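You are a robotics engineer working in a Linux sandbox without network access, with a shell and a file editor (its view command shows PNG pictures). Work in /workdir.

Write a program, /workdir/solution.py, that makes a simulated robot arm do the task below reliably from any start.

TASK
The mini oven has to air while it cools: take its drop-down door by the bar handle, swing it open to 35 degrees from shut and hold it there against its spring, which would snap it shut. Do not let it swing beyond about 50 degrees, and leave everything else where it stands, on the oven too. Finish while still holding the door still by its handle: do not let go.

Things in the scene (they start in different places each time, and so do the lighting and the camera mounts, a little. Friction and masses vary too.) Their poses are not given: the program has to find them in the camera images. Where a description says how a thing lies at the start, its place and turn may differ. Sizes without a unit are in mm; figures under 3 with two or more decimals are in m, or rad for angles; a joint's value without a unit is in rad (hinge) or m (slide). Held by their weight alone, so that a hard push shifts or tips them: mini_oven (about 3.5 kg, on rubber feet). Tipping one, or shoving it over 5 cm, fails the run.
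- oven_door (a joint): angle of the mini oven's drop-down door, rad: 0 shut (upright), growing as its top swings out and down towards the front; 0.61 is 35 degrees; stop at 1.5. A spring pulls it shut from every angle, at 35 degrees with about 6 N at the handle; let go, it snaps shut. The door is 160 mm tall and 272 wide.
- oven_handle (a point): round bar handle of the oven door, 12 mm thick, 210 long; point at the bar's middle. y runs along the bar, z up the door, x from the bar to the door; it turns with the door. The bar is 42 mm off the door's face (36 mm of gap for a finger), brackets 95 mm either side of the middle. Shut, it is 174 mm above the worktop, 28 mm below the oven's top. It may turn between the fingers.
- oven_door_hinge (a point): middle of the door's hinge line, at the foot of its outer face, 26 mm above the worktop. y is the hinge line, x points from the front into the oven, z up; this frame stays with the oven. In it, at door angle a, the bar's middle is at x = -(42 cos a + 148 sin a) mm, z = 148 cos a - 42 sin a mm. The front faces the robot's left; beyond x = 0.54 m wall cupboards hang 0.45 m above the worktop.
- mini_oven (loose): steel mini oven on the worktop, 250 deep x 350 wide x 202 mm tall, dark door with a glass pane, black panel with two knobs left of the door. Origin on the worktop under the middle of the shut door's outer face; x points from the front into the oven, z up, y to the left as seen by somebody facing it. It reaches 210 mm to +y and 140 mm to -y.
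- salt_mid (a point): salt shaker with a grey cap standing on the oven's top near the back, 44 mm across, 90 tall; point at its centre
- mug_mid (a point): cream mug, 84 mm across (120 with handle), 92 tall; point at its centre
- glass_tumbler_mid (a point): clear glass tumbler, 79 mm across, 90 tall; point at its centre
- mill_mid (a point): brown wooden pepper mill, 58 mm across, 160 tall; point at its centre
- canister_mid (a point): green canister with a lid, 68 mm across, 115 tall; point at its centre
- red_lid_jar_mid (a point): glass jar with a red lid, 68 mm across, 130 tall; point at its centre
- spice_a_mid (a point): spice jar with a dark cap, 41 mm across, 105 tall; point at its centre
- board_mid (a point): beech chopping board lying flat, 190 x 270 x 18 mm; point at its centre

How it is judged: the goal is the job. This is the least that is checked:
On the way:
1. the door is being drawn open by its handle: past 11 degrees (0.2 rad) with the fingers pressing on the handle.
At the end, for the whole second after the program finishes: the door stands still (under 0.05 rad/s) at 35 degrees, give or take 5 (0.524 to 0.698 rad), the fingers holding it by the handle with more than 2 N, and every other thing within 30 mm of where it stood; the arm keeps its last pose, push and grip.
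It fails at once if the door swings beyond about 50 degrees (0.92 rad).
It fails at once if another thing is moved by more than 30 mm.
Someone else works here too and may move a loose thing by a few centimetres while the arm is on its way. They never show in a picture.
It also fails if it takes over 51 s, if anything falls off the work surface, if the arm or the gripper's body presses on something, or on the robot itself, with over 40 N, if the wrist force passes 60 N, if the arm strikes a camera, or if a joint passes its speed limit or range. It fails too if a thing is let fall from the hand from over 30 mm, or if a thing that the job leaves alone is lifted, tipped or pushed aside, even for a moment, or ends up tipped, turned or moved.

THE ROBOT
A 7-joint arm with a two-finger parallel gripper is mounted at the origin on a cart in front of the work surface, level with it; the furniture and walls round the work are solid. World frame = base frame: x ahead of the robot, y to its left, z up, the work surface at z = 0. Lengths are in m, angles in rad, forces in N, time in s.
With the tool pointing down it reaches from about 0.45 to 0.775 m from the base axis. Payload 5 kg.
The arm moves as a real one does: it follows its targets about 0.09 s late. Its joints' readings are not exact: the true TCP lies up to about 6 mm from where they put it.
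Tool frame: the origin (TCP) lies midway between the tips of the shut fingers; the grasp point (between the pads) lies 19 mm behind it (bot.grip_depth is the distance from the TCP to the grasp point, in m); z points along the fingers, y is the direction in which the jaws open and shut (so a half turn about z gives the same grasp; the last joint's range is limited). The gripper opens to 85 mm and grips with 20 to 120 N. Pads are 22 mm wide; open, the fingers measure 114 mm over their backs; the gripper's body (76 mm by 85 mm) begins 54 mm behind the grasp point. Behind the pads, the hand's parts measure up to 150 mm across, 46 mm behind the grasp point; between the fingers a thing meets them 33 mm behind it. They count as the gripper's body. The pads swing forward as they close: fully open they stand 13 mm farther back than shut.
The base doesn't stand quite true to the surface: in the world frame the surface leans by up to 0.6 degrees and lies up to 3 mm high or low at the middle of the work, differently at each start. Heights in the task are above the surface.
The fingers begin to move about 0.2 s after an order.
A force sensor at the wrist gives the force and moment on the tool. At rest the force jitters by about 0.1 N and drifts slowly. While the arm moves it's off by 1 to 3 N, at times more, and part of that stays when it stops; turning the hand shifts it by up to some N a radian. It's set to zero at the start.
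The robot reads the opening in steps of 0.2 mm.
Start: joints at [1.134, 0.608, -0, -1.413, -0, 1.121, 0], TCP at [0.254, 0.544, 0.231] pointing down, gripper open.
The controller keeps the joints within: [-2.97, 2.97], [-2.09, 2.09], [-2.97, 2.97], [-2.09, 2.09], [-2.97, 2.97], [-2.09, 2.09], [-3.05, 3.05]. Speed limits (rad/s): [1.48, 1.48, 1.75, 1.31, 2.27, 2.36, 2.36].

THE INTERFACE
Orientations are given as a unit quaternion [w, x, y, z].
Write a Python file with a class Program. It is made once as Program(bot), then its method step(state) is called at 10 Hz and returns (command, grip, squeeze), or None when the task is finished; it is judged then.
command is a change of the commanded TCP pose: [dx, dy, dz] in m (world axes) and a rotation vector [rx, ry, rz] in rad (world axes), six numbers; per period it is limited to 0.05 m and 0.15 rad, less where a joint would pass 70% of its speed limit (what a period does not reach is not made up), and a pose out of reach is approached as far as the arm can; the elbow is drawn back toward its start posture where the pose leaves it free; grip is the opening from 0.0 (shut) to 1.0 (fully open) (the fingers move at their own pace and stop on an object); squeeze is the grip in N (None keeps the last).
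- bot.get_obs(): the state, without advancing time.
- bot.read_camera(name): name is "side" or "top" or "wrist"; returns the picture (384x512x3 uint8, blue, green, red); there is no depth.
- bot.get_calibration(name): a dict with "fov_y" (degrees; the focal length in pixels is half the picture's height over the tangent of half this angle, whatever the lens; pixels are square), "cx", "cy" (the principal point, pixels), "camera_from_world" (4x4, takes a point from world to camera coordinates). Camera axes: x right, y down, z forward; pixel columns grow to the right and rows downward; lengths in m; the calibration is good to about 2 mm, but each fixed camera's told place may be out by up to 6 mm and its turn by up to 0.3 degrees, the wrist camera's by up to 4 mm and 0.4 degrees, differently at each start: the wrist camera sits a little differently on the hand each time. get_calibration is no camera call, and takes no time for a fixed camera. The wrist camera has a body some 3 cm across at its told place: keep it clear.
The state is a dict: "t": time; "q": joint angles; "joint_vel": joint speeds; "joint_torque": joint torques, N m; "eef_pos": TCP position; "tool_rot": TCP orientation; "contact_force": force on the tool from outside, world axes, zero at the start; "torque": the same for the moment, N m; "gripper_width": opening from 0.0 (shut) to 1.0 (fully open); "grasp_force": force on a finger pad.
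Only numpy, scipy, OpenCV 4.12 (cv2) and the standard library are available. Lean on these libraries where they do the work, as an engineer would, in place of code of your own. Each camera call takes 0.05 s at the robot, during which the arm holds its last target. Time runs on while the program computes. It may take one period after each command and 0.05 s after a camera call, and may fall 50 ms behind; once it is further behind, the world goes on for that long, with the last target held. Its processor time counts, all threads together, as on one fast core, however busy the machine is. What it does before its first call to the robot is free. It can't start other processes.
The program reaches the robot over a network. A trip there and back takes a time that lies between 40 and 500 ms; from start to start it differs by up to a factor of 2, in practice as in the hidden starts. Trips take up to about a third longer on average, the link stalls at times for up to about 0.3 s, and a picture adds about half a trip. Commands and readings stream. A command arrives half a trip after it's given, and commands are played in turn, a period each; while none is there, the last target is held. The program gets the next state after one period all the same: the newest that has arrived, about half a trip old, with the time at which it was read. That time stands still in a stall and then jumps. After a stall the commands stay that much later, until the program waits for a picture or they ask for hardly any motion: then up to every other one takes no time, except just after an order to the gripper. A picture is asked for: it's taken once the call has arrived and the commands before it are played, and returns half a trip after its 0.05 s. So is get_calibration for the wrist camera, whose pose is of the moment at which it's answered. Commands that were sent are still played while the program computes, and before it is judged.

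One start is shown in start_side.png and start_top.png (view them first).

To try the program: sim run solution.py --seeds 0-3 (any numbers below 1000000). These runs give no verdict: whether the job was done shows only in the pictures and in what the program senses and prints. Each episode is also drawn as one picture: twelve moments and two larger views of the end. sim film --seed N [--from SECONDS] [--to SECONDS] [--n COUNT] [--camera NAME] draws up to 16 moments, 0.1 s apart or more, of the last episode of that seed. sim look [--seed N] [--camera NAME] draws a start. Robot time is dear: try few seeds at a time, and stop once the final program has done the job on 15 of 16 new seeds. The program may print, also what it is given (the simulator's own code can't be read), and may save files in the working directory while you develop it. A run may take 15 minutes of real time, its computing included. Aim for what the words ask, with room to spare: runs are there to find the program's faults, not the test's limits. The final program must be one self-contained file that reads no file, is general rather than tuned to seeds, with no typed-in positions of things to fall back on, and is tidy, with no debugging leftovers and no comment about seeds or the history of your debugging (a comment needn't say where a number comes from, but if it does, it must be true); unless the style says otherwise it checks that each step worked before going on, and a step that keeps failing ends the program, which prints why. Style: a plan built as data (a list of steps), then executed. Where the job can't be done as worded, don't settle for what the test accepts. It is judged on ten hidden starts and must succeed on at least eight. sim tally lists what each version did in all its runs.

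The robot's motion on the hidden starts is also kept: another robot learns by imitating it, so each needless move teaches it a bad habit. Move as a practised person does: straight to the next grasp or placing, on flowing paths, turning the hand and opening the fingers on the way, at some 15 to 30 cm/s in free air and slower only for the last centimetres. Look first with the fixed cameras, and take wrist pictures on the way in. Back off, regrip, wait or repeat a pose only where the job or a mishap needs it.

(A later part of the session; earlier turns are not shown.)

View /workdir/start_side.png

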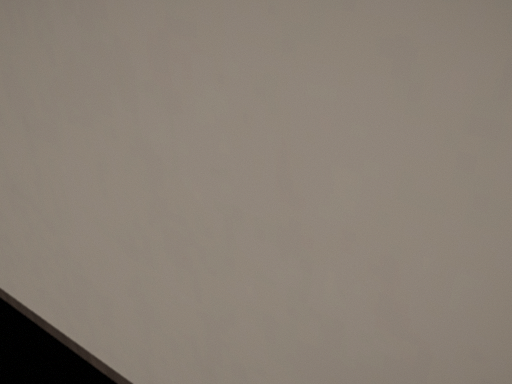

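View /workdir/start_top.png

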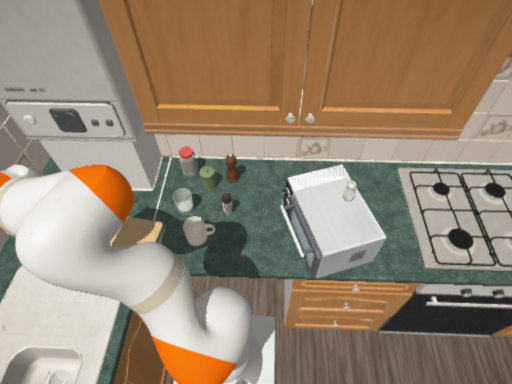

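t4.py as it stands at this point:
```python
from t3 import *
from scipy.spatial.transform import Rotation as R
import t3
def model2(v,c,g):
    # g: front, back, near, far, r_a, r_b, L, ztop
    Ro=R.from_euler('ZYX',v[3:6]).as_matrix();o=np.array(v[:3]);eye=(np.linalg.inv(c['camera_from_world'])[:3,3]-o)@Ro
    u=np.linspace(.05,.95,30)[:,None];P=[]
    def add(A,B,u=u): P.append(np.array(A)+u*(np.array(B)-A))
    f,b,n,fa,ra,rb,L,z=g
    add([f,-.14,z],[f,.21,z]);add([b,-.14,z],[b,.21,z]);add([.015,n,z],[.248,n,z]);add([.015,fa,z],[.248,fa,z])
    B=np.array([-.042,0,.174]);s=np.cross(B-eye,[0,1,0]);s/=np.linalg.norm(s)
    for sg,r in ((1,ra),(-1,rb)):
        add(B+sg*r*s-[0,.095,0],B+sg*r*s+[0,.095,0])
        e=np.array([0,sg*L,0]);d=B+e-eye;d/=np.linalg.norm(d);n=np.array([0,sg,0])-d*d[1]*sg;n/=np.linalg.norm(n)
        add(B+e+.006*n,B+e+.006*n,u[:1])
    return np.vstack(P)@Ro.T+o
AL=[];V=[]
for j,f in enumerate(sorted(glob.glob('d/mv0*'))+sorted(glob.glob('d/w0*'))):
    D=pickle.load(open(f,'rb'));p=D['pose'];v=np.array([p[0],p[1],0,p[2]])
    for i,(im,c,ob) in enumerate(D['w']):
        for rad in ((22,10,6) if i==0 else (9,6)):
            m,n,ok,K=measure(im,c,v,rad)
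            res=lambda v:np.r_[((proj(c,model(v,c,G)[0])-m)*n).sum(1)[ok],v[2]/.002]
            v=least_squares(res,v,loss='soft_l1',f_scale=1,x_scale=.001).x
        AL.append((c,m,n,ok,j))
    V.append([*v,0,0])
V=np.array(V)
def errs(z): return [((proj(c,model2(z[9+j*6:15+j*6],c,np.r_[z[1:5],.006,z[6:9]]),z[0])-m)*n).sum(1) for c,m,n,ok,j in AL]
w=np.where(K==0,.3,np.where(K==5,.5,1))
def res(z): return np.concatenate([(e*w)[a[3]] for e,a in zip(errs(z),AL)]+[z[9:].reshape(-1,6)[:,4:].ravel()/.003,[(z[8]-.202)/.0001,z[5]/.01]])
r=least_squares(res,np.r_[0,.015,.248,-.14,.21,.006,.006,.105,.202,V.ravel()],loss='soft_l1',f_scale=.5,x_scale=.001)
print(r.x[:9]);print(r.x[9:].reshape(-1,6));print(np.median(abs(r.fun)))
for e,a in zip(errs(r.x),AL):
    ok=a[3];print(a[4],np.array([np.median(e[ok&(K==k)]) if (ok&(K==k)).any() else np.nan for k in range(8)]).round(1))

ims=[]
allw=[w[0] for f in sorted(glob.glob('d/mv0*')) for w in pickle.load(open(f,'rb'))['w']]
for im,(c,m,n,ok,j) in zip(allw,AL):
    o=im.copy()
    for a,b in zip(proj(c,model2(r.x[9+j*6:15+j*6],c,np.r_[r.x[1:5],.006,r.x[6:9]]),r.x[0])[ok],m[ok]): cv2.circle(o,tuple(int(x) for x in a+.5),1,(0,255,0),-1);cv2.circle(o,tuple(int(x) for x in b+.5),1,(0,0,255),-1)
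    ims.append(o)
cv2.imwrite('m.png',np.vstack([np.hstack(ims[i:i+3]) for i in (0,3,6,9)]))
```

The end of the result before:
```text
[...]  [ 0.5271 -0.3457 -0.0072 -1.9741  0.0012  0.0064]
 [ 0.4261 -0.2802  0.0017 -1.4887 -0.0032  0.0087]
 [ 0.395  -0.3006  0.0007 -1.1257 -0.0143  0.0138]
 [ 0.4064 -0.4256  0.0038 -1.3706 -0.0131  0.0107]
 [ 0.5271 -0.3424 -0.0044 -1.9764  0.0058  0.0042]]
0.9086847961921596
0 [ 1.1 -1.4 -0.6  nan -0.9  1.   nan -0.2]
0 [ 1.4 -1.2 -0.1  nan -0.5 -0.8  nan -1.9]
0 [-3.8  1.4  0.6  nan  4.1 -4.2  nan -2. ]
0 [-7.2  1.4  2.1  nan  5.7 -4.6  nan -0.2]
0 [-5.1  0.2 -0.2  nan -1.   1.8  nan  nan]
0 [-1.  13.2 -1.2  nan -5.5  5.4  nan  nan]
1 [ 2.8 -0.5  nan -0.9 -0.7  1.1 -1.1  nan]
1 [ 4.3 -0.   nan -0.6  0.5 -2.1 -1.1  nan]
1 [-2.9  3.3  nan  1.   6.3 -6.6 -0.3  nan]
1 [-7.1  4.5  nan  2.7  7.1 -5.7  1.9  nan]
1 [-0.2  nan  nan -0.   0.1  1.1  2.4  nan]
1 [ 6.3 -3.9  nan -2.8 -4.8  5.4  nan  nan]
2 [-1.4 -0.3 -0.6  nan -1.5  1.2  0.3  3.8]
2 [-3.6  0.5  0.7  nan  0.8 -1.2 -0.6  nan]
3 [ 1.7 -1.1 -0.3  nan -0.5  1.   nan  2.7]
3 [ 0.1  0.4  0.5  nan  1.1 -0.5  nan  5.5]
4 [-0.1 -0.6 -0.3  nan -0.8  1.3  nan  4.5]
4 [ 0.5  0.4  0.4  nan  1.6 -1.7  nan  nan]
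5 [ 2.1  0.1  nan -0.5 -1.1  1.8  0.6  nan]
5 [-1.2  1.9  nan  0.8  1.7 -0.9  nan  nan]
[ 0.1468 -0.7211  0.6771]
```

```bash
cd /workdir; python3 - <<'E'
t=open('t4.py').read()
t=t.replace("AL.append((c,m,n,ok,j))","prev=D['w'][i-1][2]['eef_pos'] if i else D['log'][0]['eef_pos'];c=dict(c,mv=ob['eef_pos']-prev,i=int(i>0));AL.append((c,m,n,ok,j))")
t=t.replace("z[6:9]]),z[0])","z[6:9]])+c['mv']*(z[5]*10 if c['i'] else z[8]-.202),z[0])").replace("np.r_[z[1:5],.006,z[6:9]]","np.r_[z[1:5],.006,z[6:8],.202]").replace("(z[8]-.202)/.0001,z[5]/.01","0")
t=t[:t.index('ims=[]')]
open('t4.py','w').write(t)
E
python3 t4.py
```

```text
[-0.0112  0.0117  0.2459 -0.1391  0.2074  0.0054  0.0041  0.1064  0.2046]
[[ 0.4524 -0.2255  0.0047 -1.3675 -0.0017  0.0007]
 [ 0.5276 -0.3376 -0.0019 -1.9817  0.0148  0.0002]
 [ 0.4281 -0.277   0.0031 -1.4871  0.0008  0.0068]
 [ 0.4046 -0.2881  0.0041 -1.1489 -0.0043  0.0023]
 [ 0.4153 -0.4158  0.0077 -1.3932 -0.0012  0.0016]
 [ 0.5273 -0.3361 -0.0006 -1.9827  0.0186  0.001 ]]
0.38190956039657076
0 [-0.5 -0.3 -0.2  nan  0.4 -0.4  nan -0.3]
0 [-0.9  0.4  0.6  nan -0.3 -1.4  nan  0.9]
0 [-0.9 -0.1 -0.1  nan -0.4  0.3  nan  0.2]
0 [-3.2 -0.9 -0.4  nan -0.4  1.3  nan -0.6]
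0 [-6.7  1.6 -0.1  nan  0.   0.9  nan  nan]
0 [-7.2 17.7  0.9  nan  0.3 -0.6  nan  nan]
1 [ 2.2 -0.2  nan  0.1 -0.5  1.   0.2  nan]
1 [ 3.2 -0.   nan -0.4  0.4 -2.  -0.6  nan]
1 [ 1.   0.4  nan  0.1  1.4 -1.4  0.   nan]
1 [-1.7  1.4  nan  0.5  1.   0.2  0.6  nan]
1 [-0.7  nan  nan  0.4  0.2  0.8 -0.2  nan]
1 [ 2.  -0.8  nan -1.1 -0.9  1.3  nan  nan]
2 [-1.9  0.  -0.4  nan -0.1 -0.7  0.9  0.3]
2 [-2.   0.3  0.6  nan -0.3 -0.7 -0.9  nan]
3 [ 0.7 -0.6 -0.2  nan  0.2  0.1  nan -0.8]
3 [ 0.5  0.3  0.4  nan -0.   0.3  nan  3.9]
4 [-1.9 -0.3 -0.2  nan  0.2 -0.   nan -0.3]
4 [ 1.2  0.2  0.5  nan -0.3 -0.   nan  nan]
5 [ 1.3  0.1  nan -0.1 -0.1  0.7  0.1  nan]
5 [ 0.6  1.2  nan -0.2  0.3  0.3  nan  nan]
```

```bash
cd /workdir; cat > solution.py <<'E'
"""Open the mini oven's drop-down door to 35 degrees by its bar and hold it there.

The top camera finds the oven, one wrist picture on the way in refines it, the hand takes the
bar obliquely from the front and above, and draws it along the door's arc. The hand keeps its
orientation meanwhile: the round bar turns between the pads.
"""
from collections import namedtuple

import cv2
import numpy as np
from scipy.ndimage import gaussian_filter1d
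from scipy.optimize import least_squares
from scipy.spatial.transform import Rotation

PERIOD = 0.1

# The oven in its own frame (x into the oven, y along the bar, z up).
DOOR_GOAL = np.radians(35)
HINGE = np.array([0.0, 0.0, 0.026])
ALONG_BAR = np.array([0.0, 1.0, 0.0])
BAR_RADIUS = 0.006
BAR_HALF_LENGTH = 0.105
BAR_LIT_UNDERSIDE = 0.0042      # from the axis to where the bar's shading fades, seen from above
TOP_FRONT, TOP_BACK, TOP_RIGHT, TOP_LEFT, TOP_HEIGHT = 0.013, 0.246, -0.139, 0.208, 0.202

# The arm and the room.
SHOULDER = np.array([0.0, 0.0, 0.36])
WRIST_TO_TCP = 0.299
MIN_WRIST_REACH = 0.435         # from the shoulder; keeps the elbow joint off its limit
CUPBOARD_X, CUPBOARD_Z = 0.54, 0.45
CUPBOARD_CLEARANCE = 0.105      # from the wrist's centre
FULL_OPENING = 0.085

# The way the job is done.
LOOK_DISTANCE = 0.09            # of the grasp point from the bar, for the wrist picture
ENTRY_OPENING = 0.034           # clears the bar inside and the door outside
BAR_BEHIND_TIPS = 0.016
SQUEEZE = 25.0
BUMP_FORCE = 10.0
PULL_FORCE_LIMIT = 30.0


class StepFailed(Exception):
    """A step's check did not pass."""


def unit(v):
    return v / np.linalg.norm(v, axis=-1, keepdims=True)


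def smoothstep(u):
    u = np.clip(u, 0.0, 1.0)
    return u * u * (3 - 2 * u)


def bar_middle(angle):
    """The bar's middle in the oven frame at a door angle."""
    c, s = np.cos(angle), np.sin(angle)
    return HINGE + [-(0.042 * c + 0.148 * s), 0.0, 0.148 * c - 0.042 * s]


class Pose(namedtuple("Pose", "pos rot")):
    def apply(self, points):
        return self.rot.apply(points) + self.pos

    def inv(self):
        return Pose(-self.rot.inv().apply(self.pos), self.rot.inv())

    def __mul__(self, other):
        return Pose(self.apply(other.pos), self.rot * other.rot)


def upright_pose(pos, yaw):
    return Pose(np.array(pos, float), Rotation.from_euler("z", yaw))


def yaw_of(pose):
    return pose.rot.as_euler("ZYX")[0]


def tool_pose(state):
    return Pose(np.array(state["eef_pos"]), Rotation.from_quat(np.roll(state["tool_rot"], -1)))


def camera_pose(calibration):
    matrix = np.asarray(calibration["camera_from_world"])
    return Pose(matrix[:3, 3], Rotation.from_matrix(matrix[:3, :3])).inv()


# ---------------------------------------------------------------------------------- vision

class View:
    """A picture's brightness and the camera that took it. Unknown pixels are NaN."""

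    def __init__(self, picture, calibration, pose):
        self.gray = picture.min(axis=2).astype(np.float32)
        focal = picture.shape[0] / 2 / np.tan(np.radians(calibration["fov_y"]) / 2)
        lens = np.array([[focal, 0, calibration["cx"]], [0, focal, calibration["cy"]], [0, 0, 1]])
        self.eye = pose.pos
        self.matrix = lens @ pose.rot.inv().as_matrix()

    def project(self, points):
        rays = (points - self.eye) @ self.matrix.T
        return rays[..., :2] / rays[..., 2:]

    def brightness(self, u, v):
        return cv2.remap(self.gray, np.float32(u), np.float32(v), cv2.INTER_LINEAR,
                         borderValue=np.nan)

    def hide_fingers(self, tool, opening):
        """Blank the pixels that the pads and their linkages may cover."""
        gap = opening / 2 - 0.004
        boxes = [((-0.015, 0.015), (gap, gap + 0.023), (-0.045, 0.003)),
                 ((-0.024, 0.024), (gap, 0.075), (-0.075, -0.04))]
        mask = np.zeros(self.gray.shape, np.uint8)
        for box in boxes:
            corners = np.stack(np.meshgrid(*box), axis=-1).reshape(-1, 3)
            for side in (1, -1):
                outline = self.project(tool.apply(corners * [1, side, 1])).astype(np.int32)
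                cv2.fillConvexPoly(mask, cv2.convexHull(outline), 1)
        self.gray[mask > 0] = np.nan


# A straight border of something bright: its ends, the direction to its dark side, and how
# exactly it shows in a picture (pixels).
Edge = namedtuple("Edge", "start end outward sigma")


def oven_edges(view, oven):
    """The borders of the steel top and of the bar, in the oven frame, as this view sees them."""
    corners = np.array([[TOP_FRONT, TOP_RIGHT, TOP_HEIGHT], [TOP_FRONT, TOP_LEFT, TOP_HEIGHT],
                        [TOP_BACK, TOP_LEFT, TOP_HEIGHT], [TOP_BACK, TOP_RIGHT, TOP_HEIGHT]])
    ends = np.roll(corners, -1, axis=0)
    edges = {name: Edge(a, b, unit(np.cross([0, 0, 1], b - a)), sigma)
             for name, a, b, sigma in zip(("front", "left", "back", "right"), corners, ends,
                                          (3.0, 1.0, 1.0, 1.0))}
    bar, half = bar_middle(0), BAR_HALF_LENGTH * ALONG_BAR
    across = unit(np.cross(bar - oven.inv().apply(view.eye), ALONG_BAR))
    upper, lower = bar + BAR_RADIUS * across, bar - BAR_LIT_UNDERSIDE * across
    edges["bar upper"] = Edge(upper - half, upper + half, across, 0.6)
    edges["bar lower"] = Edge(lower - half, lower + half, -across, 1.2)
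    return edges


def points_on(edge, count):
    return edge.start + np.linspace(0.04, 0.96, count)[:, None] * (edge.end - edge.start)


def search_oven(view, centre, span, cell, turn_span, turn_cell, count):
    """The upright oven pose, on a grid round `centre`, whose edges show the most contrast."""
    edges = oven_edges(view, centre).values()
    points = np.vstack([points_on(edge, count) for edge in edges])
    reach = 0.0055 * np.repeat([edge.outward for edge in edges], count, axis=0)
    pairs = np.vstack([points - reach, points + reach])
    steps = [np.arange(-s, s + cell / 2, cell) for s in span]
    shifts = np.stack(np.meshgrid(*steps, 0.0), axis=-1).reshape(-1, 3)
    origins = np.float32((centre.pos + shifts - view.eye) @ view.matrix.T)
    remoteness = np.linalg.norm(shifts[:, :2] / span, axis=1)
    best_score, best = -np.inf, centre
    for yaw in yaw_of(centre) + np.arange(-turn_span, turn_span + turn_cell / 2, turn_cell):
        rays = np.float32(Rotation.from_euler("z", yaw).apply(pairs) @ view.matrix.T)
        u, v, w = (origins[:, k, None] + rays[:, k] for k in range(3))
        inside, outside = np.hsplit(view.brightness(u / w, v / w), 2)
        contrast = np.clip(inside - outside, -50, 50)
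        score = cv2.patchNaNs(contrast, 0).mean(axis=1) - remoteness
        if score.max() > best_score:
            best_score, best = score.max(), upright_pose(centre.pos + shifts[score.argmax()], yaw)
    return best


def trace_edge(view, oven, edge, reach):
    """Find an edge within `reach` pixels of where the oven pose puts it.

    Returns (the ends of its seen stretch in the oven frame, a pixel on it, its normal), or None.
    """
    points = points_on(edge, 40)
    pixels = view.project(oven.apply(points))
    normal = unit(pixels[-1] - pixels[0])[::-1] * [1, -1]
    normal *= np.sign(normal @ (view.project(oven.apply(points[0] + 0.001 * edge.outward)) - pixels[0]))
    offsets = np.arange(-reach, reach + 0.1, 0.25)
    probes = pixels[:, None] + offsets[:, None] * normal
    drop = -4 * gaussian_filter1d(view.brightness(probes[..., 0], probes[..., 1]), 3, order=1,
                                  mode="nearest")
    seen = np.nan_to_num(drop.max(axis=1)) > 4
    if seen.sum() < 6:
        return None
    found = pixels[seen] + offsets[drop[seen].argmax(axis=1), None] * normal
    dx, dy, *pixel = cv2.fitLine(np.float32(found), cv2.DIST_L1, 0, 0.01, 0.001).ravel()
    on_line = np.abs((found - pixel) @ [dy, -dx]) < 0.6 + edge.sigma
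    if on_line.sum() < max(6, seen.sum() / 2):
        return None
    return points[seen][on_line][[0, -1]], np.array(pixel), np.array([dy, -dx])


def fit_oven(view, guess, reaches, height_sigma, lean_sigma):
    """Fit the oven's pose to the edges in a view, searching ever closer to the last fit."""
    sigmas = np.array([0.015, 0.015, height_sigma, lean_sigma, lean_sigma, 0.05])
    pivot = bar_middle(0)

    def pose_of(x):
        rot = guess.rot * Rotation.from_rotvec(x[3:] * sigmas[3:])
        return Pose(guess.apply(pivot) + x[:3] * sigmas[:3] - rot.apply(pivot), rot)

    def residuals(x, traces):
        pose = pose_of(x)
        return np.concatenate([x] + [(view.project(pose.apply(ends)) - pixel) @ normal / sigma
                                     for (ends, pixel, normal), sigma in traces])

    x = np.zeros(6)
    for reach in reaches:
        oven = pose_of(x)
        edges = oven_edges(view, oven)
        traces = {name: trace_edge(view, oven, edge, reach) for name, edge in edges.items()}
        traces = {name: (trace, edges[name].sigma) for name, trace in traces.items() if trace}
        if "bar upper" not in traces or len(traces) < 3:
            raise StepFailed(f"the picture shows too few of the oven's edges: {list(traces)}")
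        fit = least_squares(residuals, x, args=(traces.values(),), loss="soft_l1", f_scale=1.5,
                            ftol=1e-3)
        x = fit.x
    if np.median(np.abs(fit.fun[6:])) > 1.5:
        raise StepFailed("the edges in the picture do not fit the oven's shape")
    return pose_of(x)


# -------------------------------------------------------------------------------- geometry

class Hold(namedtuple("Hold", "tilt lean offset")):
    """How the hand holds the bar: tilted from upright towards the oven's front, leaning along
    the bar, and offset from the bar's middle. The jaws always close square to the bar."""

    @property
    def way_out(self):
        return np.array([-np.sin(self.tilt), 0.0, np.cos(self.tilt)])

    @property
    def fingers(self):
        return -np.cos(self.lean) * self.way_out - np.sin(self.lean) * ALONG_BAR

    def tcp(self, angle=0.0, distance=0.0):
        return (bar_middle(angle) + self.offset * ALONG_BAR + distance * self.way_out
                + BAR_BEHIND_TIPS * self.fingers)

    def pose(self, oven, angle=0.0, distance=0.0):
        jaws = np.cross(self.way_out, ALONG_BAR) * -1
        axes = np.column_stack([np.cross(jaws, self.fingers), jaws, self.fingers])
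        return oven * Pose(self.tcp(angle, distance), Rotation.from_matrix(axes))


def choose_hold(oven):
    """The hold nearest the plain one that keeps the wrist in reach and clear of the cupboards."""
    plain, ease = np.array([np.radians(48), 0.0, 0.0]), np.array([0.3, 0.35, 0.05])

    def residuals(x):
        hold = Hold(*x)
        stations = [hold.tcp(distance=LOOK_DISTANCE), hold.tcp(), hold.tcp(DOOR_GOAL)]
        wrists = oven.apply(stations - WRIST_TO_TCP * hold.fingers)
        reach = np.linalg.norm(wrists - SHOULDER, axis=1)
        # The forearm rises from the wrist, so a low wrist gains only a little room.
        room = CUPBOARD_X - wrists[:, 0] + 0.4 * np.maximum(CUPBOARD_Z - wrists[:, 2], 0)
        return np.concatenate([(x - plain) / ease,
                               np.maximum(MIN_WRIST_REACH + 0.005 - reach, 0) / 0.005,
                               np.maximum(CUPBOARD_CLEARANCE - room, 0) / 0.005])

    bounds = ([np.radians(35), -0.6, -0.05], [np.radians(55), 0.6, 0.05])
    return Hold(*least_squares(residuals, plain, bounds=bounds, x_scale=ease, ftol=1e-4).x)


def turn_between(start, end, u):
    return Rotation.from_rotvec(u * (end.rot * start.rot.inv()).as_rotvec()) * start.rot


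def straight_path(start, end):
    return lambda u: Pose(start.pos + u * (end.pos - start.pos), turn_between(start, end, u))


def free_path(start, end):
    """Carry the wrist straight across, bowed outward if it would pass too near the shoulder."""
    first, last = (pose.apply([0, 0, -WRIST_TO_TCP]) - SHOULDER for pose in (start, end))
    inner = np.linspace(0.05, 0.95, 19)
    reach = np.linalg.norm(first + inner[:, None] * (last - first), axis=1)
    least = min(MIN_WRIST_REACH, np.linalg.norm(last)) - 0.003
    bow = max(0.0, np.max((least - reach) / (inner ** 2 * (1 - inner))))

    def path(u):
        wrist, rot = first + u * (last - first), turn_between(start, end, u)
        wrist += bow * u ** 2 * (1 - u) * unit(wrist)
        return Pose(SHOULDER + wrist + rot.apply([0, 0, WRIST_TO_TCP]), rot)
    return path


def entry_path(start, end, way_out):
    """Move in along `way_out`, having lined up before the fingertips reach the bar."""
    ahead = ((start.pos - end.pos) @ way_out) * way_out
    aside = start.pos - end.pos - ahead

    def path(u):
        aligned = smoothstep(u / 0.55)
        return Pose(end.pos + (1 - u) * ahead + (1 - aligned) * aside,
                    turn_between(start, end, aligned))
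    return path


def timed(path, speed, speed_up, slow_down):
    """A path's poses, one per period, at up to `speed`, with smooth ramps of the given times."""
    u = np.linspace(0, 1, 25)
    places = [path(k).pos for k in u]
    length = np.r_[0, np.cumsum(np.linalg.norm(np.diff(places, axis=0), axis=1) + 1e-9)]
    duration = max(length[-1] / speed + (speed_up + slow_down) / 2, speed_up + slow_down)
    t = np.arange(PERIOD / 2, duration, PERIOD)
    progress = np.cumsum(smoothstep(t / speed_up) * smoothstep((duration - t) / slow_down))
    return [path(k) for k in np.interp(progress / progress[-1] * length[-1], length, u)]


# --------------------------------------------------------------------------------- program

# A step of the plan. If it fails, `recovery` (a list of steps) runs and it is tried again.
Step = namedtuple("Step", "name action tries recovery", defaults=(1, ()))


class Program:
    def __init__(self, bot):
        self.bot = bot
        self.state = self.target = self.oven = self.hold = None
        self.wrist_lens = self.wrist_mount = self.force_zero = None
        self.grip = 1.0

        look = Step("look at the handle", self.look_closely, 3,
                    [Step("find the oven again", self.find_oven, 2),
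                     Step("reach for the handle again", self.reach)])
        plan = [
            Step("find the oven", self.find_oven, 3),
            Step("reach for the handle", self.reach, 2),
            look,
            Step("take the handle", self.take_handle, 3, [Step("back off", self.back_off), look]),
            Step("draw the door open", self.draw_open),
            Step("hold the door still", self.hold_still, 2),
        ]
        self.commands = self.execute(plan)

    def step(self, state):
        self.state = state
        if self.target is None:
            self.target = tool_pose(state)
        try:
            return next(self.commands, None)
        except StepFailed as failure:
            print(f"Giving up: {failure}")
            return None

    def execute(self, plan):
        for step in plan:
            for tries_left in reversed(range(step.tries)):
                try:
                    yield from step.action() or ()
                    break
                except StepFailed as failure:
                    if not tries_left:
                        raise StepFailed(f"could not {step.name}: {failure}") from None
                    print(f"Trying again to {step.name}: {failure}")
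                yield from self.execute(step.recovery)

    # Commanding and sensing.

    def command(self, pose):
        change = np.r_[pose.pos - self.target.pos, (pose.rot * self.target.rot.inv()).as_rotvec()]
        self.target = pose
        return change, self.grip, SQUEEZE

    def wait_until(self, condition, timeout, complaint):
        for _ in range(round(timeout / PERIOD)):
            if condition():
                return
            yield self.command(self.target)
        raise StepFailed(complaint)

    def force(self):
        return self.state["contact_force"] - self.force_zero

    def opening(self):
        return self.state["gripper_width"] * FULL_OPENING

    def arm_still(self):
        return np.abs(self.state["joint_vel"]).max() < 0.02

    def holds_bar(self):
        return self.state["grasp_force"] > 8 and 0.007 < self.opening() < 0.018

    def door_angle(self):
        """The door's angle as told by the place of the hand that holds the bar."""
        bar = self.oven.inv().apply(self.state["eef_pos"]) - BAR_BEHIND_TIPS * self.hold.fingers
        (x, _, z), (x0, _, z0) = bar - HINGE, bar_middle(0) - HINGE
        return np.arctan2(-x, z) - np.arctan2(-x0, z0)

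    # The steps.

    def find_oven(self):
        if self.wrist_mount is None:
            self.wrist_lens = self.bot.get_calibration("wrist")
            self.wrist_mount = self.target.inv() * camera_pose(self.wrist_lens)
        calibration = self.bot.get_calibration("top")
        view = View(self.bot.read_camera("top"), calibration, camera_pose(calibration))
        # Search the worktop within reach on the right, for an oven that faces roughly left.
        region = upright_pose([0.48, -0.28, 0.0], -np.pi / 2)
        rough = search_oven(view, region, (0.22, 0.32), 0.009, 0.75, 0.05, 7)
        self.oven = fit_oven(view, rough, (4, 3), height_sigma=0.001, lean_sigma=0.002)
        self.hold = choose_hold(self.oven)

    def reach(self):
        self.grip = ENTRY_OPENING / FULL_OPENING
        goal = self.hold.pose(self.oven, distance=LOOK_DISTANCE)
        for pose in timed(free_path(self.target, goal), 0.29, 0.6, 0.7):
            yield self.command(pose)
        yield self.command(goal)

    def look_closely(self):
        picture = self.bot.read_camera("wrist")
        self.state = self.bot.get_obs()
        self.force_zero = np.array(self.state["contact_force"])
        tool = tool_pose(self.state)
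        if np.linalg.norm(tool.pos - self.target.pos) > 0.004:
            self.target = tool
        view = View(picture, self.wrist_lens, tool * self.wrist_mount)
        view.hide_fingers(tool, self.opening())
        expected = upright_pose(self.oven.pos * [1, 1, 0], yaw_of(self.oven))
        rough = search_oven(view, expected, (0.065, 0.065), 0.005, 0.24, 0.03, 16)
        self.oven = fit_oven(view, rough, (12, 6), height_sigma=0.004, lean_sigma=0.008)
        self.hold = choose_hold(self.oven)

    def take_handle(self):
        path = entry_path(self.target, self.hold.pose(self.oven), self.oven.rot.apply(self.hold.way_out))
        poses = timed(path, 0.13, 0.3, 0.8)
        for left, pose in zip(reversed(range(len(poses))), poses):
            if np.linalg.norm(self.force()) > BUMP_FORCE:
                raise StepFailed("the fingers bumped into something")
            if left < 2:        # the fingers start late, so they close as the hand arrives
                self.grip = 0.0
            yield self.command(pose)
        yield from self.wait_until(self.holds_bar, 2.0, "the fingers did not close on the bar")

    def back_off(self):
        self.grip = ENTRY_OPENING / FULL_OPENING
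        yield from self.wait_until(lambda: self.opening() > ENTRY_OPENING - 0.005, 2.0,
                                   "the fingers did not open")
        goal = self.hold.pose(self.oven, distance=LOOK_DISTANCE)
        for pose in timed(straight_path(self.target, goal), 0.15, 0.3, 0.6):
            yield self.command(pose)
        yield self.command(goal)

    def draw_open(self):
        for pose in timed(lambda u: self.hold.pose(self.oven, u * DOOR_GOAL), 0.08, 0.5, 0.7):
            if not self.holds_bar():
                raise StepFailed("the bar slipped from the fingers")
            if np.linalg.norm(self.force()) > PULL_FORCE_LIMIT:
                raise StepFailed("the door resists too much")
            yield self.command(pose)

    def hold_still(self):
        def arrived():
            return self.arm_still() and abs(self.door_angle() - DOOR_GOAL) < np.radians(1.5)
        yield from self.wait_until(arrived, 1.5, "the hand is not at rest at the door's goal")
        if not self.holds_bar():
            raise StepFailed("the bar slipped from the fingers")
        print(f"Holding the door at {np.degrees(self.door_angle()):.1f} degrees.")
E
cat > tv.py <<'E'
from solution import *
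import pickle,glob,time
np.set_printoptions(precision=4,suppress=True,linewidth=170)
def desc(o): return o.apply(bar_middle(0)),np.degrees(o.rot.as_euler('ZYX')).round(1)
for f in sorted(glob.glob('d/top*')):
    im,c=pickle.load(open(f,'rb'));t=time.process_time()
    v=View(im,c,camera_pose(c));r=search_oven(v,upright_pose([0.48, -0.28, 0.0], -np.pi / 2),(0.22, 0.32), 0.009, 0.75, 0.05, 7)
    o=fit_oven(v,r,(4,3),.001,.002);h=choose_hold(o)
    print(f,*desc(o),np.degrees(h[:2]).round(),round(h[2],3),round(time.process_time()-t,2))
rng=np.random.default_rng(0)
for f in sorted(glob.glob('d/w0*')+glob.glob('d/mv*')):
    D=pickle.load(open(f,'rb'));p=D['pose']
    for k,(im,c,ob) in enumerate(D['w'][:1]*4+D['w'][1:]):
        t=time.process_time();v=View(im,c,camera_pose(c));v.hide_fingers(tool_pose(ob),ob['gripper_width']*.085)
        g=p+rng.uniform(-1,1,3)*[.04,.04,.15]*(k>0)
        try:
            r=search_oven(v,upright_pose([*g[:2],0],g[2]),(0.065, 0.065), 0.005, 0.24, 0.03, 16)
            o=fit_oven(v,r,(12,6),.004,.008);print(f,k,*desc(o),round(time.process_time()-t,2))
        except StepFailed as e: print(f,k,e)
cv2.imwrite('m.png',np.nan_to_num(v.gray,nan=255))
E
OMP_NUM_THREADS=1 python3 tv.py
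cat > tk.py <<'E'
from solution import *
import pickle,glob
np.set_printoptions(precision=2,suppress=True,linewidth=190)
q0=np.array([1.134,.6078,0,-1.4132,0,1.1206,0]);AX=np.array([[0,0,1],[0,1,0],[0,0,1],[0,-1,0],[0,0,1],[0,1,0],[0,0,1.]]);L=[.36,0,.42,0,.4,0,.299]
VL=np.array([1.48,1.48,1.75,1.31,2.27,2.36,2.36])
def fk(q):
    M=np.eye(3);p=np.zeros(3);P=[];A=[]
    for a,l,x in zip(AX,L,q):
        P.append(p);A.append(M@a);M=M@cv2.Rodrigues(a*x)[0];p=p+M[:,2]*l
    A=np.array(A);P=np.array(P);return p,M@OFF,np.vstack([np.cross(A,p-P).T,A.T]),P
OFF=np.eye(3);R0=Rotation.from_quat([.843516,.537104,0,0]);OFF=fk(q0)[1].T@R0.as_matrix()
def track(poses,g):
    q=q0.copy();Q=[q];C=[]
    for T in poses:
        J=fk(q)[2];q=q+g*(np.eye(7)-np.linalg.pinv(J)@J)@(q0-q)
        for _ in range(3):
            p,M,J,P=fk(q);q=q+np.linalg.pinv(J)@np.r_[T.pos-p,cv2.Rodrigues(T.rot.as_matrix()@M.T)[0].ravel()]
        Q.append(q);X=P[5]+np.linspace(0,1,20)[:,None]*(P[3]-P[5]);C.append(np.hypot(np.maximum(.54-X[:,0],0),np.maximum(.45-X[:,2],0)).min())
    return np.array(Q),min(C)
if __name__=='__main__':
  D=pickle.load(open('d/w015.pkl','rb'));lg=[tool_pose(s) for s in D['log'][:37]]
  for g in (.02,.1,.3,.8): print(g,track(lg,g)[0][-1],D['log'][36]['q'])
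  for cx in (.45,.53):
   for cy in (-.33,-.53):
    for yaw in (-30,-15,0,15,30):
        a=np.radians(yaw-90);o=upright_pose(np.array([cx,cy,0])-Rotation.from_euler('z',a).apply([.125,.035,0]),a);h=choose_hold(o)
        s=Pose(fk(q0)[0],R0);lk=h.pose(o,distance=LOOK_DISTANCE)
        A=timed(free_path(s,lk),.29,.6,.7);B=timed(entry_path(lk,h.pose(o),o.rot.apply(h.way_out)),.13,.3,.8);C=timed(lambda u:h.pose(o,u*DOOR_GOAL),.08,.5,.7)
        Q,c=track(A+[lk]+B+[B[-1]]*5+C,.3)
        print(o.apply(bar_middle(0))[:2],yaw,np.degrees(h[:2]).round(),round(h[2],3),'q4',Q[:,3].min().round(2),'q6',Q[:,5].min().round(2),'v',(abs(np.diff(Q,axis=0))/.1/VL).max().round(2),'cup',round(c,3),'zmin',min(p.pos[2] for p in A).round(3),len(A),len(B),len(C),Q[-1])
E
python3 tk.py
```

```text
d/top000.pkl [ 0.4345 -0.2349  0.1742] [-85.2  -0.    0. ] [48.  4.] 0.005 0.32
d/top001.pkl [ 0.4365 -0.2215  0.174 ] [-85.1  -0.   -0. ] [48.  3.] 0.004 0.32
d/top002.pkl [ 0.4378 -0.3053  0.1742] [-88.  -0.   0.] [48.  2.] 0.002 0.37
d/top003.pkl [ 0.4352 -0.3048  0.1742] [-92.3  -0.    0. ] [48. -0.] -0.0 0.34
d/top004.pkl [ 0.385  -0.2444  0.1741] [-65.9  -0.    0. ] [46. 28.] 0.034 0.33
d/top005.pkl [ 0.411  -0.1798  0.174 ] [-76.2   0.    0. ] [49. 13.] 0.017 0.32
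d/top006.pkl [ 0.4158 -0.3767  0.1742] [-79.4  -0.    0. ] [47. 11.] 0.013 0.32
d/top007.pkl [ 0.4297 -0.2074  0.1742] [-85.4  -0.    0. ] [48.  4.] 0.006 0.34
d/top008.pkl [ 0.4449 -0.1905  0.1741] [-78.  -0.   0.] [48.  7.] 0.008 0.34
d/top009.pkl [ 0.4666 -0.283   0.1741] [-63.5  -0.    0. ] [47. 17.] 0.019 0.35
d/top010.pkl [ 0.4759 -0.3789  0.174 ] [-83.1  -0.    0. ] [48.  0.] 0.0 0.31
d/top011.pkl [ 0.4263 -0.3064  0.1741] [-90.9  -0.    0. ] [48.  1.] 0.001 0.26
d/top012.pkl [ 0.4456 -0.209   0.1742] [-81.2  -0.    0. ] [48.  5.] 0.006 0.27
d/top013.pkl [ 0.4549 -0.2127  0.1742] [-83.3  -0.    0. ] [48.  2.] 0.002 0.27
d/top014.pkl [ 0.3832 -0.295   0.1742] [-64.  -0.   0.] [44. 30.] 0.035 0.28
d/top015.pkl [ 0.5423 -0.3015  0.1741] [-113.1    0.    -0. ] [ 50. -34.] -0.037 0.29
d/top016.pkl [ 0.415  -0.2825  0.1742] [-65.4  -0.    0. ] [45. 24.] 0.028 0.27
d/top017.pkl [ 0.4126 -0.3217  0.174 ] [-81.6  -0.    0. ] [47. 11.] 0.013 0.27
d/top018.pkl [ 0.4534 -0.1821  0.1741] [-92.2  -0.    0. ] [49. -3.] -0.003 0.32
d/top019.pkl [ 0.4448 -0.2373  0.1741] [-89.1  -0.    0. ] [48.  0.] 0.0 0.28
d/mv008.pkl 0 [ 0.4432 -0.1886  0.1755] [-78.7  -0.5   0. ] 0.1
d/mv008.pkl 1 [ 0.4439 -0.1887  0.1753] [-78.8  -0.5  -0. ] 0.1
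d/mv008.pkl 2 [ 0.4437 -0.1888  0.1754] [-78.8  -0.5  -0.1] 0.1
d/mv008.pkl 3 [ 0.4444 -0.1884  0.1756] [-78.9  -0.5  -0.1] 0.1
d/mv008.pkl 4 [ 0.4422 -0.1883  0.178 ] [-78.3  -0.4   0.1] 0.1
d/mv008.pkl 5 [ 0.4406 -0.1842  0.1762] [-78.4  -0.4  -0. ] 0.11
d/mv008.pkl 6 [ 0.4408 -0.1856  0.1726] [-78.3  -0.4   0.1] 0.1
d/mv008.pkl 7 [ 0.4401 -0.1961  0.1717] [-78.5  -0.6  -0.1] 0.1
d/mv008.pkl 8 [ 0.4461 -0.1904  0.1763] [-78.6  -0.5  -0.1] 0.11
d/mv015.pkl 0 [ 0.5462 -0.3068  0.1699] [-114.1    0.6   -0.2] 0.12
d/mv015.pkl 1 [ 0.5465 -0.307   0.1696] [-114.1    0.5   -0.2] 0.1
d/mv015.pkl 2 [ 0.5466 -0.3073  0.1692] [-114.1    0.5   -0.2] 0.11
d/mv015.pkl 3 [ 0.5469 -0.3069  0.1699] [-114.2    0.6   -0.2] 0.11
d/mv015.pkl 4 [ 0.5437 -0.3044  0.1733] [-113.8    0.5   -0.3] 0.11
d/mv015.pkl 5 [ 0.546  -0.2988  0.1726] [-113.9    0.5   -0.2] 0.11
d/mv015.pkl 6 [ 0.542  -0.2943  0.171 ] [-114.1    0.3   -0.2] 0.1
d/mv015.pkl 7 [ 0.54   -0.305   0.1675] [-113.8    0.1   -0.1] 0.1
d/mv015.pkl 8 [ 0.5392 -0.3057  0.1711] [-113.8    0.1   -0.1] 0.1
d/w000.pkl 0 [ 0.42   -0.2385  0.1759] [-84.5  -0.4   1.3] 0.11
d/w000.pkl 1 [ 0.4194 -0.2388  0.1756] [-84.5  -0.5   1.3] 0.11
d/w000.pkl 2 [ 0.4276 -0.2382  0.1756] [-84.3  -0.5   1.5] 0.1
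d/w000.pkl 3 [ 0.4189 -0.2388  0.1755] [-84.4  -0.5   1.5] 0.1
d/w000.pkl 4 [ 0.4251 -0.2384  0.174 ] [-85.6  -0.1   0. ] 0.1
d/w004.pkl 0 [ 0.3861 -0.2525  0.1771] [-65.9  -0.3   0. ] 0.1
d/w004.pkl 1 [ 0.385  -0.2535  0.1765] [-66.   -0.4   0.1] 0.12
d/w004.pkl 2 [ 0.3862 -0.2524  0.1771] [-66.   -0.3   0. ] 0.11
d/w004.pkl 3 [ 0.3861 -0.2525  0.177 ] [-66.   -0.4   0. ] 0.1
d/w004.pkl 4 [ 0.3833 -0.2541  0.1754] [-65.8  -0.2   0.2] 0.1
d/w006.pkl 0 [ 0.4068 -0.3801  0.1779] [-80.1  -0.6  -0.1] 0.11
d/w006.pkl 1 [ 0.4067 -0.3802  0.1778] [-80.2  -0.6  -0.1] 0.1
d/w006.pkl 2 [ 0.4072 -0.3799  0.178 ] [-80.2  -0.5  -0.1] 0.1
d/w006.pkl 3 [ 0.4067 -0.3802  0.1778] [-80.1  -0.5  -0.1] 0.1
d/w006.pkl 4 [ 0.4093 -0.3784  0.177 ] [-80.3  -0.5  -0.2] 0.11
d/w015.pkl 0 [ 0.5462 -0.3068  0.1699] [-114.1    0.6   -0.2] 0.12
d/w015.pkl 1 [ 0.5467 -0.3071  0.1696] [-114.2    0.5   -0.2] 0.1
d/w015.pkl 2 [ 0.5467 -0.3069  0.1698] [-114.2    0.6   -0.2] 0.1
d/w015.pkl 3 [ 0.5468 -0.3073  0.1693] [-114.2    0.5   -0.2] 0.11
d/w015.pkl 4 [ 0.538  -0.3     0.1717] [-113.9   -0.    -0.3] 0.1
0.02 [ 0.61  0.64 -0.93 -1.96 -0.54  0.36  0.61] [ 0.56  0.6  -0.86 -1.96 -0.67  0.39  0.72]
0.1 [ 0.65  0.68 -1.   -1.96 -0.39  0.34  0.48] [ 0.56  0.6  -0.86 -1.96 -0.67  0.39  0.72]
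0.3 [ 0.7   0.72 -1.07 -1.96 -0.2   0.32  0.32] [ 0.56  0.6  -0.86 -1.96 -0.67  0.39  0.72]
0.8 [ 0.71  0.74 -1.09 -1.96 -0.13  0.32  0.26] [ 0.56  0.6  -0.86 -1.96 -0.67  0.39  0.72]
[ 0.5  -0.17] -30 [ 51. -34.] -0.034 q4 -2.01 q6 0.5 v 0.29 cup 0.105 zmin 0.198 31 12 18 [ 1.04  1.23 -1.01 -1.83 -0.11  0.65  0.73]
[ 0.46 -0.16] -15 [ 51. -14.] -0.016 q4 -2.01 q6 0.61 v 0.3 cup 0.098 zmin 0.203 30 12 18 [ 0.97  1.05 -0.89 -1.89 -0.19  0.72  0.61]
[ 0.41 -0.16] 0 [48.  4.] 0.005 q4 -2.01 q6 0.71 v 0.32 cup 0.106 zmin 0.206 30 12 18 [ 0.9   0.94 -0.8  -1.96 -0.25  0.77  0.48]
[ 0.37 -0.18] 15 [47. 20.] 0.027 q4 -2.02 q6 0.8 v 0.33 cup 0.122 zmin 0.204 30 12 18 [ 0.86  0.9  -0.74 -2.01 -0.31  0.82  0.38]
[ 0.34 -0.2 ] 30 [35. 34.] 0.05 q4 -2.06 q6 0.86 v 0.36 cup 0.112 zmin 0.212 31 12 18 [ 0.72  0.81 -0.63 -2.06 -0.36  0.86  0.12]
[ 0.5  -0.37] -30 [ 47. -34.] -0.034 q4 -2.03 q6 0.09 v 0.37 cup 0.099 zmin 0.205 38 12 18 [ 0.67  1.23 -1.07 -1.92  0.09  0.21  0.34]
[ 0.46 -0.36] -15 [ 50. -14.] -0.016 q4 -2.03 q6 0.27 v 0.37 cup 0.097 zmin 0.207 37 12 18 [ 0.62  1.11 -1.   -1.95 -0.1   0.34  0.27]
[ 0.41 -0.36] 0 [48.  3.] 0.003 q4 -2.03 q6 0.37 v 0.38 cup 0.111 zmin 0.213 37 12 18 [ 0.56  1.01 -0.94 -2.01 -0.22  0.38  0.15]
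[ 0.37 -0.38] 15 [44. 21.] 0.024 q4 -2.03 q6 0.5 v 0.38 cup 0.109 zmin 0.214 37 12 18 [ 0.46  0.95 -0.86 -2.01 -0.36  0.5   0.06]
[ 0.34 -0.4 ] 30 [35. 34.] 0.05 q4 -2.04 q6 0.55 v 0.4 cup 0.112 zmin 0.219 38 12 18 [ 0.36  0.89 -0.78 -2.04 -0.48  0.55 -0.14]
[ 0.58 -0.17] -30 [ 35. -34.] -0.05 q4 -1.92 q6 0.41 v 0.29 cup 0.047 zmin 0.214 32 12 18 [ 0.9   1.11 -0.97 -1.76  0.01  0.52  0.66]
[ 0.54 -0.16] -15 [ 51. -26.] -0.03 q4 -1.99 q6 0.4 v 0.29 cup 0.101 zmin 0.199 31 12 18 [ 1.04  1.19 -1.   -1.86 -0.12  0.53  0.58]
[ 0.49 -0.16] 0 [50. -7.] -0.009 q4 -1.97 q6 0.52 v 0.31 cup 0.097 zmin 0.203 31 12 18 [ 0.96  1.03 -0.9  -1.92 -0.23  0.6   0.47]
[ 0.45 -0.18] 15 [48.  7.] 0.009 q4 -2.01 q6 0.57 v 0.34 cup 0.119 zmin 0.204 31 12 18 [ 0.93  0.95 -0.85 -2.01 -0.31  0.6   0.35]
[ 0.42 -0.2 ] 30 [46. 26.] 0.032 q4 -2.01 q6 0.73 v 0.33 cup 0.116 zmin 0.203 31 12 18 [ 0.84  0.93 -0.75 -2.01 -0.41  0.73  0.26]
[ 0.58 -0.37] -30 [ 35. -34.] -0.05 q4 -2.0 q6 0.15 v 0.37 cup 0.047 zmin 0.214 38 12 18 [ 0.51  1.09 -0.95 -1.78  0.09  0.22  0.31]
[ 0.54 -0.36] -15 [ 51. -26.] -0.03 q4 -2.03 q6 0.05 v 0.37 cup 0.101 zmin 0.201 37 12 18 [ 0.67  1.24 -1.07 -1.92  0.04  0.14  0.21]
[ 0.49 -0.36] 0 [50. -7.] -0.009 q4 -2.03 q6 0.21 v 0.37 cup 0.097 zmin 0.206 37 12 18 [ 0.6   1.1  -0.99 -1.95 -0.14  0.24  0.12]
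[ 0.45 -0.38] 15 [46.  8.] 0.01 q4 -2.03 q6 0.26 v 0.39 cup 0.11 zmin 0.214 38 12 18 [ 0.51  0.99 -0.94 -2.01 -0.27  0.26 -0.01]
[ 0.42 -0.4 ] 30 [38. 24.] 0.025 q4 -2.03 q6 0.37 v 0.4 cup 0.102 zmin 0.22 38 12 18 [ 0.35  0.88 -0.82 -2.01 -0.45  0.37 -0.18]
[ WARN:0@7.446] global loadsave.cpp:1063 imwrite_ Unsupported depth image for selected encoder is fallbacked to CV_8U.
```

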